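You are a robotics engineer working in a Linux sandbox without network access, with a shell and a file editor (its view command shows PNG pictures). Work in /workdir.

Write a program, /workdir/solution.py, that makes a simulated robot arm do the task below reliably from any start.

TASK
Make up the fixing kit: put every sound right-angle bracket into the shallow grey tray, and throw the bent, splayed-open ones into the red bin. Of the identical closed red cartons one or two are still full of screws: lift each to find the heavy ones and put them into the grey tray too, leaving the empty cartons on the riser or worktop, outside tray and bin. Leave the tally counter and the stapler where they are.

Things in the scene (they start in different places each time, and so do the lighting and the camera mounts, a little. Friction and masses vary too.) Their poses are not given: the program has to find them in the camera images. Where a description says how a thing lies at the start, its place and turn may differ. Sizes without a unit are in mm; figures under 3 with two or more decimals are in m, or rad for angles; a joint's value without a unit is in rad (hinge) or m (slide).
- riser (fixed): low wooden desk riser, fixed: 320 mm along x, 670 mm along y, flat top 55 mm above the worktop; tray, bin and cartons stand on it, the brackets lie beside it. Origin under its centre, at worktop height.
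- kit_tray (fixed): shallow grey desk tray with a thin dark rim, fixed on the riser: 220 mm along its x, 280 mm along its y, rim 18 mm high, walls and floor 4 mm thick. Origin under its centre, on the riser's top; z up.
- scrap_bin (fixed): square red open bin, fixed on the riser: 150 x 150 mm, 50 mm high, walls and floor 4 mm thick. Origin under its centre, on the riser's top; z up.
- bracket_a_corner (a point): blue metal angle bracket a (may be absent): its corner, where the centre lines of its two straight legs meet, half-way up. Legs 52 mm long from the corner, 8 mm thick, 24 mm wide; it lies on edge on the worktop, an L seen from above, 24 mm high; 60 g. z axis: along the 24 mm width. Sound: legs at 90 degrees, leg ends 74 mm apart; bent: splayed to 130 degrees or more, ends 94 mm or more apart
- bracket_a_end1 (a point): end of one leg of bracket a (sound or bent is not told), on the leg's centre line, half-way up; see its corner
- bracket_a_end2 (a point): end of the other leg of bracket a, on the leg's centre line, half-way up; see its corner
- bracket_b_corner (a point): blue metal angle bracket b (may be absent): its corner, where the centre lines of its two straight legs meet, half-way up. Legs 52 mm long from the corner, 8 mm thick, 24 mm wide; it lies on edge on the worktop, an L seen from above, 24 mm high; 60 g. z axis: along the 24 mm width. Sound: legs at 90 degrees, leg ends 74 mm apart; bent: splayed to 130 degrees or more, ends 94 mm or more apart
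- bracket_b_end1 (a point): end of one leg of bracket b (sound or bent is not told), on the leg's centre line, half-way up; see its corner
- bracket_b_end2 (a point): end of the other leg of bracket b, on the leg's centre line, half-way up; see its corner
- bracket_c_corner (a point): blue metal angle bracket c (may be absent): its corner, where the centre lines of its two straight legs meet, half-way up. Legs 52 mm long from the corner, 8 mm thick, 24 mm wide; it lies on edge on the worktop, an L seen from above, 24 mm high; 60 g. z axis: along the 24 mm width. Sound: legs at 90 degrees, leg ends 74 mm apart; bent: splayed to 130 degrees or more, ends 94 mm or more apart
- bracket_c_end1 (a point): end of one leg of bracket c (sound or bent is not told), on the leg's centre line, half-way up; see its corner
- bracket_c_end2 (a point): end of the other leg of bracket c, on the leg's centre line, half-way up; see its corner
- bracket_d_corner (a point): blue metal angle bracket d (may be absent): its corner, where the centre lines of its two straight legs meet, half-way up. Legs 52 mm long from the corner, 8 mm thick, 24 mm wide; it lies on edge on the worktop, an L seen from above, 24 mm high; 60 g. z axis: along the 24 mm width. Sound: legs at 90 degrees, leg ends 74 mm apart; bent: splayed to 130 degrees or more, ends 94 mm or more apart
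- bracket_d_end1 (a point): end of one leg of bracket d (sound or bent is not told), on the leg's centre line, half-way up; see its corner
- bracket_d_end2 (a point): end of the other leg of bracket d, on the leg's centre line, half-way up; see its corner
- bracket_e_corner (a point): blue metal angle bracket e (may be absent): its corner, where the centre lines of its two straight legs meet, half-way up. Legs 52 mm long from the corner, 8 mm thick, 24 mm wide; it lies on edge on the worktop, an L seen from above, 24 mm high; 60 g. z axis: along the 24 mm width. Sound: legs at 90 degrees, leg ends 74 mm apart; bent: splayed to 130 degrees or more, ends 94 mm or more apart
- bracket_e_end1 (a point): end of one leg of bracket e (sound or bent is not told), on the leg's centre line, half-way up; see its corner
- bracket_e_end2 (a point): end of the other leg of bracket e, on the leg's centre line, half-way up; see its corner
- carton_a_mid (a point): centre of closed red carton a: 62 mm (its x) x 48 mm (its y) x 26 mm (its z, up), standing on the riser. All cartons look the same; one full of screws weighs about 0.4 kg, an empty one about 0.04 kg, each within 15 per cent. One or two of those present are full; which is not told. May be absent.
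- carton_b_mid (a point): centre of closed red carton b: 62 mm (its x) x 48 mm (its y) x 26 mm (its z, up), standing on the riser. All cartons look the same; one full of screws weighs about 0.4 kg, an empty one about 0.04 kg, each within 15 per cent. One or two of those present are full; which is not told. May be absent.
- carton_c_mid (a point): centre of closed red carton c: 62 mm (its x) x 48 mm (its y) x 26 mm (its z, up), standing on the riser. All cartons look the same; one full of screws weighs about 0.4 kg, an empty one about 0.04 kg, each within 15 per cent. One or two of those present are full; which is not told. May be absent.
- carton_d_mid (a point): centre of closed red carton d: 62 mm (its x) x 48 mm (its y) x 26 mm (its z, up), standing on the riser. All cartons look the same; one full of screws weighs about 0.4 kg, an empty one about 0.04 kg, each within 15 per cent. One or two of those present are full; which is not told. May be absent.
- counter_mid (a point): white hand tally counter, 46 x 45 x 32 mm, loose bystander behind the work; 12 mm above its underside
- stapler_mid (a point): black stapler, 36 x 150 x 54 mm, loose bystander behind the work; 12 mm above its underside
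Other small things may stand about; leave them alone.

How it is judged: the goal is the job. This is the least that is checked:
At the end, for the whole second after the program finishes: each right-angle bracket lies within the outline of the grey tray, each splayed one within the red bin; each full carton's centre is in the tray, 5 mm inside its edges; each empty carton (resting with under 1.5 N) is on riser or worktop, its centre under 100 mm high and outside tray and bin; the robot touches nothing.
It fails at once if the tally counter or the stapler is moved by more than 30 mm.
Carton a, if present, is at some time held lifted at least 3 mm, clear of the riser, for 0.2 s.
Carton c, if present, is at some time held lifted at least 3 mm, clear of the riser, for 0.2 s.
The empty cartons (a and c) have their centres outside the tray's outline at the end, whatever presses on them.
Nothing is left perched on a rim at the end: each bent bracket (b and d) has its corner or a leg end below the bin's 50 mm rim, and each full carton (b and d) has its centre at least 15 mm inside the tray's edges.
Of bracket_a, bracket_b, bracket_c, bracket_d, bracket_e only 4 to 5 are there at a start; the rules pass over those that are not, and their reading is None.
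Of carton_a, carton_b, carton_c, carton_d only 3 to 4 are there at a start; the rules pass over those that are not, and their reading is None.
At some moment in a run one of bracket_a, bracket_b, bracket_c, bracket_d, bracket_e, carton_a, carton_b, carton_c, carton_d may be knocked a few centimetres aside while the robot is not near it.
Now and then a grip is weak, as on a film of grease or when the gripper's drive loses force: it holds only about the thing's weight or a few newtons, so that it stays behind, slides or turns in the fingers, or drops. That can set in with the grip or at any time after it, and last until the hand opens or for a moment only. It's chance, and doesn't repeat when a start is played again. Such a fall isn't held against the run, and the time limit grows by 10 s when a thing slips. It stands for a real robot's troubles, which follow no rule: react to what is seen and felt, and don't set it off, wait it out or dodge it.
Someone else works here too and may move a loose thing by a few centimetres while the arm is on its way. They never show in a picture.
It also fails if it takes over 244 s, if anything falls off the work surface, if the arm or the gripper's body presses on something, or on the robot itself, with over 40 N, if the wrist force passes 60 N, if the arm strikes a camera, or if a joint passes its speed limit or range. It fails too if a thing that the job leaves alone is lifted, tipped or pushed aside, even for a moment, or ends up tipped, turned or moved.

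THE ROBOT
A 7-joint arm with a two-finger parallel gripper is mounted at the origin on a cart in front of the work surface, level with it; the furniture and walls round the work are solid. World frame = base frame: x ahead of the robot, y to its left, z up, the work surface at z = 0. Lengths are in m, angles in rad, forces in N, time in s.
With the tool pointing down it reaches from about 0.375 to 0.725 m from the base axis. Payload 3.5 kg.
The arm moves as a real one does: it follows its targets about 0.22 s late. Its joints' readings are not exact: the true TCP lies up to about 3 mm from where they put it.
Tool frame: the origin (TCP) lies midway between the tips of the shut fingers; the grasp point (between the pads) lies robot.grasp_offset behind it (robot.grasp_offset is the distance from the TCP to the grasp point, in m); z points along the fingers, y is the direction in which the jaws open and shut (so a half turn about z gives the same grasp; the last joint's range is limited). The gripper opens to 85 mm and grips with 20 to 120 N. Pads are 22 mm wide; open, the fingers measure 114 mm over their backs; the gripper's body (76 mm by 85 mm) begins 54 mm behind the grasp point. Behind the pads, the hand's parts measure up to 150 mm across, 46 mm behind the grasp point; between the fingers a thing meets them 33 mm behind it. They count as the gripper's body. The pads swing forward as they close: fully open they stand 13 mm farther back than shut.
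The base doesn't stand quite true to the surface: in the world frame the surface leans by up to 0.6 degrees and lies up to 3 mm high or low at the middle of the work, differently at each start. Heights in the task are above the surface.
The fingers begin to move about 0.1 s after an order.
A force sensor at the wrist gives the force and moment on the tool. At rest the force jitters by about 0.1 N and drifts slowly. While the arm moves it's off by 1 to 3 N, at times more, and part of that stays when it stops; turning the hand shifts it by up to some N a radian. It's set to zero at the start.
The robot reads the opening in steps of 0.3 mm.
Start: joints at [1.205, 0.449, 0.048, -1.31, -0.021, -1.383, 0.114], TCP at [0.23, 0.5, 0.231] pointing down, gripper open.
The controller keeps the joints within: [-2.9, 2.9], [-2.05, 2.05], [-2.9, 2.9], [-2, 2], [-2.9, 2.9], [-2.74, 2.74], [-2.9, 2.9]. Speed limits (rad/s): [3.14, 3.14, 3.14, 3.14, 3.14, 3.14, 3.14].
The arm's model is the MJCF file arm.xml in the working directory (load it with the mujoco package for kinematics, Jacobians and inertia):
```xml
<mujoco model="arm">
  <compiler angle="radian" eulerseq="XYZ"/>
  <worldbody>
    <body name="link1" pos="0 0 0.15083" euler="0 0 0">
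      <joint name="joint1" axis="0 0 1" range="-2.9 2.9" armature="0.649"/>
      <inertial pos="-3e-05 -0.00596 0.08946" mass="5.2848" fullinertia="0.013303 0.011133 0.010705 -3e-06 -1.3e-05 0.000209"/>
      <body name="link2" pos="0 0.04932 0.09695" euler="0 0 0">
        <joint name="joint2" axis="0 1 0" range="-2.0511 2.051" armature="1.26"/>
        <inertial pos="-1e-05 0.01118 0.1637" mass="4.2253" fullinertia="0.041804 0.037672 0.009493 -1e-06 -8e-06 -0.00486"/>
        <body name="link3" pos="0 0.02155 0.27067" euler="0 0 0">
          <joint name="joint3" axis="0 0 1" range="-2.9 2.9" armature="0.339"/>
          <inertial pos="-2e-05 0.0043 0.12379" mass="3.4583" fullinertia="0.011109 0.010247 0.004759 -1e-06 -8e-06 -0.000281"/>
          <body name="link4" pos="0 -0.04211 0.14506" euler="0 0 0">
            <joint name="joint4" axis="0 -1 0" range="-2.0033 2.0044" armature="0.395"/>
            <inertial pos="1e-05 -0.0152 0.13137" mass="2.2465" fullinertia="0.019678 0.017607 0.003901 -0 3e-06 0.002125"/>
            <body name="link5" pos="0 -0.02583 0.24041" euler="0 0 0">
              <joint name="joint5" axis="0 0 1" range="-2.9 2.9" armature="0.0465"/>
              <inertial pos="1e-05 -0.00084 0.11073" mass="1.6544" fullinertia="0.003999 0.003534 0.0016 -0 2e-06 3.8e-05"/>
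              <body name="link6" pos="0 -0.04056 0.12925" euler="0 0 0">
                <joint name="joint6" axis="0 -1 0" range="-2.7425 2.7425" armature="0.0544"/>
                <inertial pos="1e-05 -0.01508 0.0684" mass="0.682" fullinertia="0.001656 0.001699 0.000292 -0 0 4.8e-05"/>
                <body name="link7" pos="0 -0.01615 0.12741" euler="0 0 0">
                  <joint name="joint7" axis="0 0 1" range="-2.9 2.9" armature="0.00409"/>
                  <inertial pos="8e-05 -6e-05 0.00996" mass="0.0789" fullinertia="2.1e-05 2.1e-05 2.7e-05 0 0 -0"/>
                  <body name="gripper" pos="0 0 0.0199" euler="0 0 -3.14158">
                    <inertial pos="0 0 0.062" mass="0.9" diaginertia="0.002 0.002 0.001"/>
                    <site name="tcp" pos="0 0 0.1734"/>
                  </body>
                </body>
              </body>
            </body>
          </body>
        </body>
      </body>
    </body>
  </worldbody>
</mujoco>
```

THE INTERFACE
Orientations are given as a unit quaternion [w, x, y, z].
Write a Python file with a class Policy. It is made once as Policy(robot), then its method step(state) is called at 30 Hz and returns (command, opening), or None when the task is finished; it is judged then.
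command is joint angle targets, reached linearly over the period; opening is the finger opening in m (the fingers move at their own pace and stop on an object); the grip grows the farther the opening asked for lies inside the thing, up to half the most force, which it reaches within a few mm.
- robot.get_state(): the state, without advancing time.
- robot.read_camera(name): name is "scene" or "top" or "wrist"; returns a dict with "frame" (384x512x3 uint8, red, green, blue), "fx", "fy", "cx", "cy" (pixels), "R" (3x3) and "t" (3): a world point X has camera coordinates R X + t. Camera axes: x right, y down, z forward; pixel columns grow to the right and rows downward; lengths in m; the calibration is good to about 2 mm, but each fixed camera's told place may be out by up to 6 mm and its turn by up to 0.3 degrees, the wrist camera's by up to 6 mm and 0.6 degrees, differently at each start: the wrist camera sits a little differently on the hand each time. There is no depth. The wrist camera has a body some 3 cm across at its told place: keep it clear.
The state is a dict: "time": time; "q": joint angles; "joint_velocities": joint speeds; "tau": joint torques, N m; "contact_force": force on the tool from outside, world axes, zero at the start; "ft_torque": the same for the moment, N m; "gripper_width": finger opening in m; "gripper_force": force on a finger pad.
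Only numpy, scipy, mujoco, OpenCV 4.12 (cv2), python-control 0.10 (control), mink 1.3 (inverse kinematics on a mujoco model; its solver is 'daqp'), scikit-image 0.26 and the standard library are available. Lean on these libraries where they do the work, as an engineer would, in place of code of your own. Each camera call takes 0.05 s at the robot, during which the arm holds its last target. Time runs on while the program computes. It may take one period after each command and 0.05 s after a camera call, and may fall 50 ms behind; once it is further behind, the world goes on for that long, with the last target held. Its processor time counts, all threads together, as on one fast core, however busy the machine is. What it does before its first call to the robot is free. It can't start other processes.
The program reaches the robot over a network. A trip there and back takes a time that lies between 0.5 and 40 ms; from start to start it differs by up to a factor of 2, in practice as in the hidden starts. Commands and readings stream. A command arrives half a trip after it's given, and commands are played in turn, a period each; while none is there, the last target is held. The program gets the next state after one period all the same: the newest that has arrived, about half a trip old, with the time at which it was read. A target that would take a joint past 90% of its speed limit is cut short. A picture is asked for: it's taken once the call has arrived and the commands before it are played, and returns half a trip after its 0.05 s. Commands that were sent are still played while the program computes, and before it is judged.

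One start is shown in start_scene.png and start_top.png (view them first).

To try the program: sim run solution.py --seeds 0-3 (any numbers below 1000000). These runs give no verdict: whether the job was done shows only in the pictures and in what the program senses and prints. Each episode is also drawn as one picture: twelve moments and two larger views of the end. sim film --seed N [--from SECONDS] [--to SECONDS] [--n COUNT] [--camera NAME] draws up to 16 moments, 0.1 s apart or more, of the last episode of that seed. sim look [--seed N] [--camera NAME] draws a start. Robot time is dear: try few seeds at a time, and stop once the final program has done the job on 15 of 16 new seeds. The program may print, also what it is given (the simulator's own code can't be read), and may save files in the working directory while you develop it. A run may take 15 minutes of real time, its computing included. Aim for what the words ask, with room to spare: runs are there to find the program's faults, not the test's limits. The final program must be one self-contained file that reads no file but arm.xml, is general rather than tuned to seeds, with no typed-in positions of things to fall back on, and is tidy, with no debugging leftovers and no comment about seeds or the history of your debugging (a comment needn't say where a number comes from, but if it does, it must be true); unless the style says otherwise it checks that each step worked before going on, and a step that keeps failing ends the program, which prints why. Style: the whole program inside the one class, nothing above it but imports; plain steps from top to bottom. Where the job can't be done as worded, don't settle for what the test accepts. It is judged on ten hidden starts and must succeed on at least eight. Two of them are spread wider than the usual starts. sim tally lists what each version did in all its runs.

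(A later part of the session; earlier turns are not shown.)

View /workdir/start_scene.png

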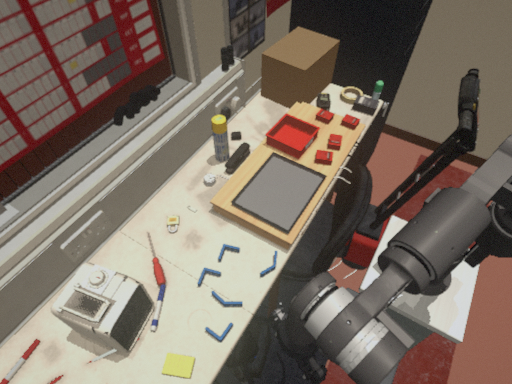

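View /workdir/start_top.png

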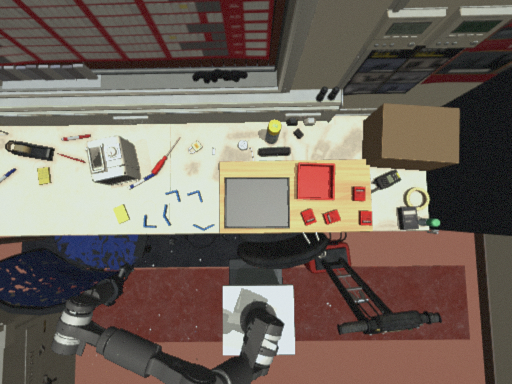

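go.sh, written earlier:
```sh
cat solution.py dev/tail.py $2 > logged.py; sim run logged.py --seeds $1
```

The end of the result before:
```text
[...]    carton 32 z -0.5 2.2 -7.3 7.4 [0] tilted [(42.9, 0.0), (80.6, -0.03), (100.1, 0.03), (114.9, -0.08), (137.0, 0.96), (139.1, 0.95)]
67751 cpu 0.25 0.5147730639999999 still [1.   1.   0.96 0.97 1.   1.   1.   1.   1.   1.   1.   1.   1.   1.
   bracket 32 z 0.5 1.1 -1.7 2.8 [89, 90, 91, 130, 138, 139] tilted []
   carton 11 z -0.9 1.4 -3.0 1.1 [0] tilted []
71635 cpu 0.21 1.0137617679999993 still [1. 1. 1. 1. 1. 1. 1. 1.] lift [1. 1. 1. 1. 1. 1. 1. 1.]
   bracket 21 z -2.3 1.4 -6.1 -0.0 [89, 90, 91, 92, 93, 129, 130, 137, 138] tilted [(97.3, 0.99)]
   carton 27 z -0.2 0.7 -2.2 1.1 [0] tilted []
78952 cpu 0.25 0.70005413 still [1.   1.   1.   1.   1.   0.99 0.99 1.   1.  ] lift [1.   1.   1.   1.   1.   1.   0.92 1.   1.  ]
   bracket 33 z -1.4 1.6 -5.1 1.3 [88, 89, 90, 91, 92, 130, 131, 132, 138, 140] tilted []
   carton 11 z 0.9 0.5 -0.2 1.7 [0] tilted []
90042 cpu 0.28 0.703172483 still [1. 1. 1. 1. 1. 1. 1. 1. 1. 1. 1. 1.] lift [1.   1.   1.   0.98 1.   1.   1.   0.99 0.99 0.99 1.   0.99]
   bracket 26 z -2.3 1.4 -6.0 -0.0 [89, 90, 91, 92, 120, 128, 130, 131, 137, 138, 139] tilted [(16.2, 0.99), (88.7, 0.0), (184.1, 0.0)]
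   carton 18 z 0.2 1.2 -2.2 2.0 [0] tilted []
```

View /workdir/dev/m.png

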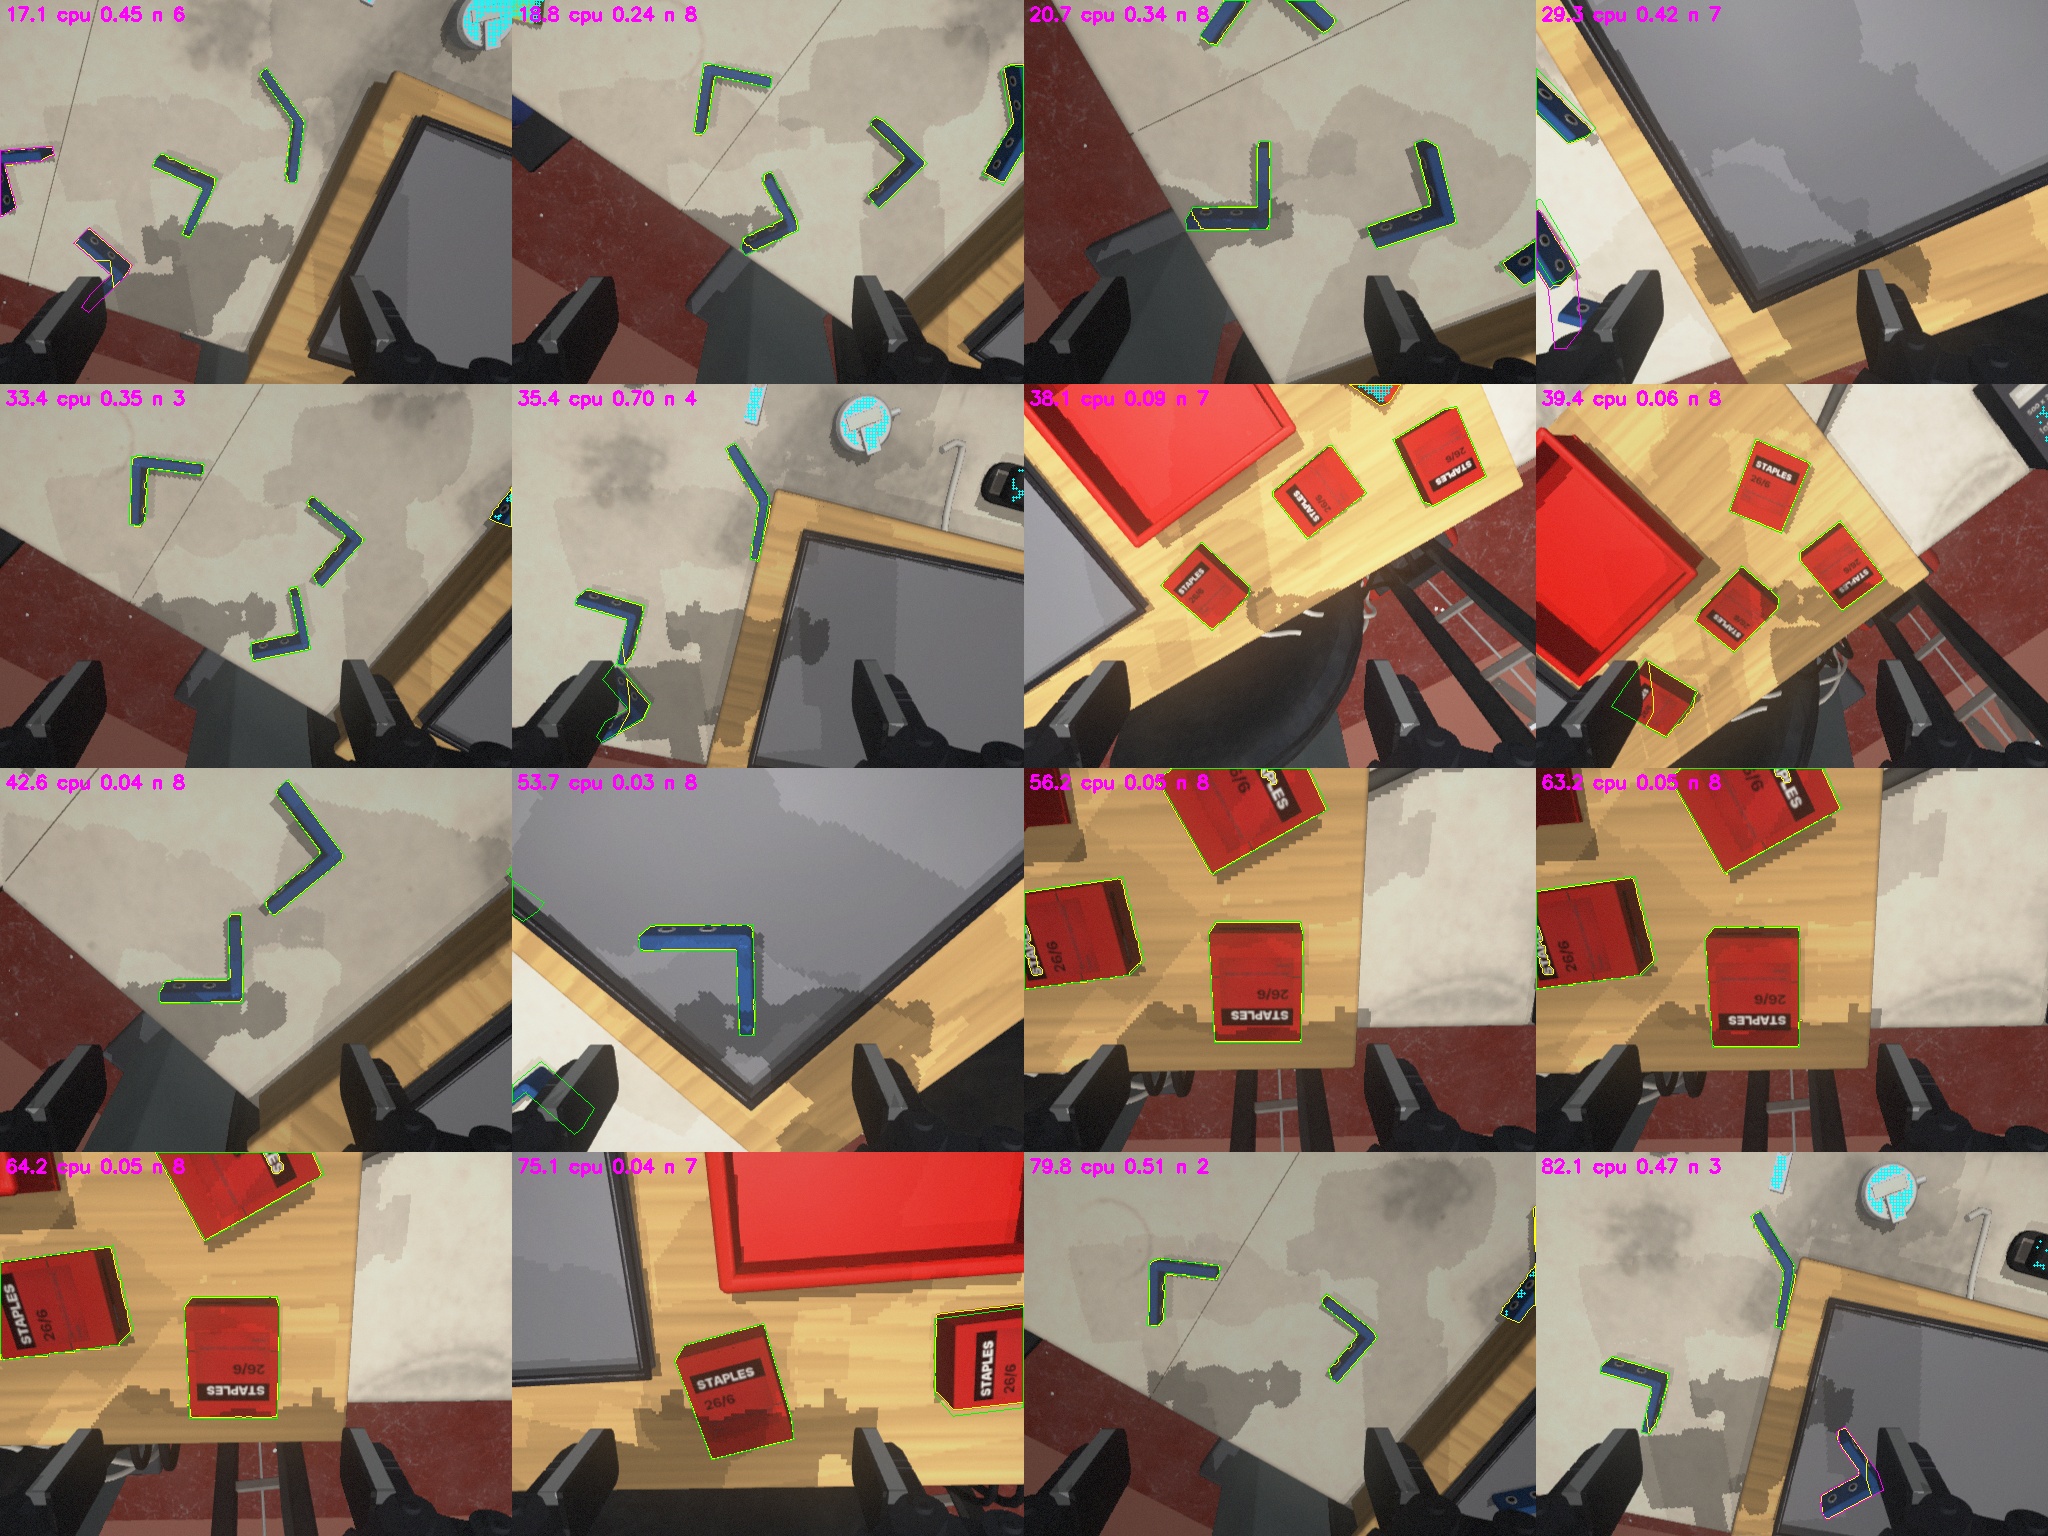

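```bash
cd /workdir; bash dev/go.sh 31,42 | grep -v '^   *grasp'; bash dev/go.sh 50,51 dev/shove.py
```

```text
seed 31: ran (172.67 s, 7.03 s of it while the program computed)
  peaks (forces smoothed over 0.04 s; joint_speed as a share of its limit): {'wrist_N': 19.77, 'joint_speed': 0.75}; upsets: ['bracket_a was moved 18 mm at 21.5 s', 'carton_c knocked at 31.9 s']
  printed:
      20.2 s  survey: 9 things, 9 to handle
      33.9 s  bracket put down: tray
      46.8 s  bracket put down: tray
      53.4 s  carton: it slipped out of the fingers
      60.7 s  carton weighs 4.10 N
      67.1 s  carton put down: tray
      74.5 s  carton weighs 0.71 N
      80.7 s  carton put down: riser
      86.0 s  carton: it slipped out of the fingers
      93.4 s  carton weighs 0.60 N
      98.2 s  carton put down: riser
     113.1 s  bracket put down: tray
     127.5 s  bracket put down: bin
     143.5 s  bracket put down: bin
     151.8 s  carton weighs 3.95 N
     158.8 s  carton put down: tray
     170.7 s  survey: 9 things, 0 to handle
     170.7 s  done: bracket at bin, bracket at bin, bracket at tray, bracket at tray, bracket at tray, carton at riser, carton at riser, carton at tray, carton at tray
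    dev/run_33978.pkl fix [ 0.0034 -0.0021  0.0005 -0.0019  0.005   0.001 ] bal 1.086 dz 0.0008
seed 42: ran (147.92 s, 6.12 s of it while the program computed)
  peaks (forces smoothed over 0.04 s; joint_speed as a share of its limit): {'wrist_N': 30.49, 'joint_speed': 0.73}; upsets: ['bracket_d knocked at 30.7 s']
  printed:
      18.7 s  survey: 8 things, 8 to handle
      31.5 s  bracket put down: tray
      39.0 s  carton weighs 3.98 N
      45.9 s  carton put down: tray
      52.4 s  carton weighs 0.60 N
      57.4 s  carton put down: riser
      75.0 s  bracket put down: bin
      81.4 s  carton weighs 4.16 N
      87.7 s  carton put down: tray
      97.4 s  survey: 8 things, 3 to handle
     103.8 s  carton weighs 0.38 N
     109.4 s  carton put down: riser
     124.1 s  bracket put down: tray
     137.2 s  bracket put down: tray
     146.1 s  survey: 8 things, 0 to handle
     146.1 s  done: bracket at bin, bracket at tray, bracket at tray, bracket at tray, carton at riser, carton at riser, carton at tray, carton at tray
    dev/run_04463.pkl fix [-0.0032  0.0013  0.0013  0.0009  0.0005  0.0007] bal 0.986 dz 0.0016
seed 31 drawn, picture: /workdir/pics/film_18_31.png
seed 42 drawn, picture: /workdir/pics/film_18_42.png
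2 run
seed 50: ran (210.97 s, 7.93 s of it while the program computed)
  peaks (forces smoothed over 0.04 s; joint_speed as a share of its limit): {'wrist_N': 31.0, 'joint_speed': 0.8}
  printed:
      20.7 s  survey: 9 things, 9 to handle
      59.7 s  survey: 9 things, 9 to handle
       room bracket [0.503 0.473 0.01 ] 0.0107876
       room bracket [0.429 0.355 0.01 ] 0.01
       room bracket [0.535 0.204 0.009] 0.005
       room bracket [0.674 0.186 0.009] 0.0041969
       room bracket [0.431 0.228 0.009] 0.010984499
       room carton [ 0.462 -0.432  0.064] 0.0107876
       room carton [ 0.588 -0.376  0.063] 0.0061969
       room carton [ 0.465 -0.325  0.066] 0.0071969
       room carton [ 0.46  -0.226  0.064] 0.0071969
       grasp bracket [0.4292 0.3539 0.0115] 139 up 1.0 open 0.032 room 0.0100 width 0.0066 force 60.9
      75.7 s  bracket put down: bin
       grasp bracket [0.4351 0.2283 0.0094] 131 up 1.0 open 0.032 room 0.0110 width 0.0066 force 60.9
      90.1 s  bracket put down: bin
      97.7 s  carton weighs 3.50 N
       grasp carton [ 0.4607 -0.2276  0.0653] 0 up 1.0 open 0.078 room 0.0074 width 0.0602 force 65.4
     103.4 s  carton put down: tray
     110.7 s  carton weighs 0.39 N
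       grasp carton [ 0.4633 -0.4324  0.0653] 0 up 1.0 open 0.072 room 0.0116 width 0.0464 force 61.4
     115.6 s  carton put down: riser
     122.6 s  carton weighs 4.00 N
       grasp carton [ 0.4644 -0.3255  0.0652] 0 up 1.0 open 0.078 room 0.0076 width 0.0602 force 65.4
     128.9 s  carton put down: tray
     135.5 s  bracket: the hand bumped into something
     144.2 s  bracket: the hand bumped into something
       grasp bracket [0.5031 0.4728 0.0104] 90 up 1.0 open 0.032 room 0.0110 width 0.0066 force 60.5
     161.7 s  bracket put down: tray
     168.7 s  carton weighs 0.38 N
       grasp carton [ 0.5873 -0.3762  0.0653] 0 up 1.0 open 0.078 room 0.0030 width 0.0592 force 64.4
     174.6 s  carton put down: riser
       grasp bracket [0.6749 0.1856 0.0093] 91 up 1.0 open 0.018 room 0.0040 width 0.0059 force 61.2
     187.4 s  bracket put down: tray
       grasp bracket [0.5365 0.2063 0.01  ] 91 up 1.0 open 0.032 room 0.0050 width 0.0066 force 60.6
     201.4 s  bracket put down: tray
     208.8 s  survey: 9 things, 0 to handle
     208.8 s  done: bracket at bin, bracket at bin, bracket at tray, bracket at tray, bracket at tray, carton at riser, carton at riser, carton at tray, carton at tray
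    dev/run_36916.pkl fix [ 0.0017  0.0005  0.001  -0.0014 -0.0017 -0.0009] bal 1.021 dz -0.0027
seed 51: ran (175.6 s, 10.58 s of it while the program computed)
  peaks (forces smoothed over 0.04 s; joint_speed as a share of its limit): {'wrist_N': 21.43, 'joint_speed': 0.79}; upsets: ['bracket_e knocked at 48.5 s']
  printed:
      20.8 s  survey: 8 things, 8 to handle
      60.3 s  survey: 8 things, 8 to handle
       room bracket [0.47  0.394 0.012] 0.0117876
       room bracket [0.567 0.352 0.014] 0.011
       room bracket [0.464 0.3   0.012] 0.010984499
       room bracket [0.499 0.177 0.014] 0.0
       room bracket [0.748 0.172 0.011] 0.01
       room carton [ 0.456 -0.432  0.067] 0.011
       room carton [ 0.56  -0.251  0.07 ] 0.0073937997
       room carton [ 0.449 -0.259  0.068] 0.010984499
      67.3 s  carton weighs 0.64 N
       grasp carton [ 0.4481 -0.2585  0.0675] 0 up 1.0 open 0.072 room 0.0116 width 0.0464 force 61.4
      72.1 s  carton put down: riser
      79.1 s  carton weighs 4.05 N
       grasp carton [ 0.455  -0.4315  0.0678] 0 up 1.0 open 0.072 room 0.0112 width 0.0464 force 62.0
      85.4 s  carton put down: tray
       grasp bracket [0.4645 0.301  0.0095] 90 up 1.0 open 0.032 room 0.0108 width 0.0066 force 61.6
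      97.9 s  bracket put down: tray
       grasp bracket [0.5671 0.3511 0.0113] 138 up 1.0 open 0.032 room 0.0094 width 0.0063 force 62.6
     112.1 s  bracket put down: bin
     118.7 s  carton weighs 0.70 N
       grasp carton [ 0.5603 -0.2515  0.0692] 0 up 1.0 open 0.078 room 0.0072 width 0.0602 force 64.6
     124.3 s  carton put down: riser
       grasp bracket [0.7482 0.1707 0.011 ] 91 up 1.0 open 0.032 room 0.0100 width 0.0076 force 21.2
     137.4 s  bracket put down: tray
       grasp bracket [0.4693 0.3942 0.0093] 90 up 1.0 open 0.032 room 0.0110 width 0.0066 force 61.6
     151.1 s  bracket put down: tray
     152.6 s  no room for the fingers round a bracket: pushing it clear
     152.6 s  bracket: there is no room to grip it or to push it
     154.9 s  no room for the fingers round a bracket: pushing it clear
     154.9 s  bracket: there is no room to grip it or to push it
     157.6 s  no room for the fingers round a bracket: pushing it clear
     157.6 s  bracket: there is no room to grip it or to push it
     159.9 s  no room for the fingers round a bracket: pushing it clear
     159.9 s  bracket: there is no room to grip it or to push it
     162.0 s  no room for the fingers round a bracket: pushing it clear
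     162.0 s  bracket: there is no room to grip it or to push it
     164.8 s  no room for the fingers round a bracket: pushing it clear
     164.8 s  bracket: there is no room to grip it or to push it
     167.0 s  no room for the fingers round a bracket: pushing it clear
     167.0 s  bracket: there is no room to grip it or to push it
     169.8 s  no room for the fingers round a bracket: pushing it clear
     169.8 s  bracket: there is no room to grip it or to push it
     171.1 s  no room for the fingers round a bracket: pushing it clear
     171.1 s  bracket: there is no room to grip it or to push it
     173.3 s  no room for the fingers round a bracket: pushing it clear
     173.3 s  bracket: there is no room to grip it or to push it
     173.3 s  giving up: 10 steps have failed, the last: there is no room to grip it or to push it
    dev/run_34842.pkl fix [-0.0025 -0.0021  0.0055  0.0008 -0.0033 -0.0017] bal 1.051 dz 0.0019
seed 50 drawn, picture: /workdir/pics/film_20_50.png
seed 51 drawn, picture: /workdir/pics/film_20_51.png
2 run
```

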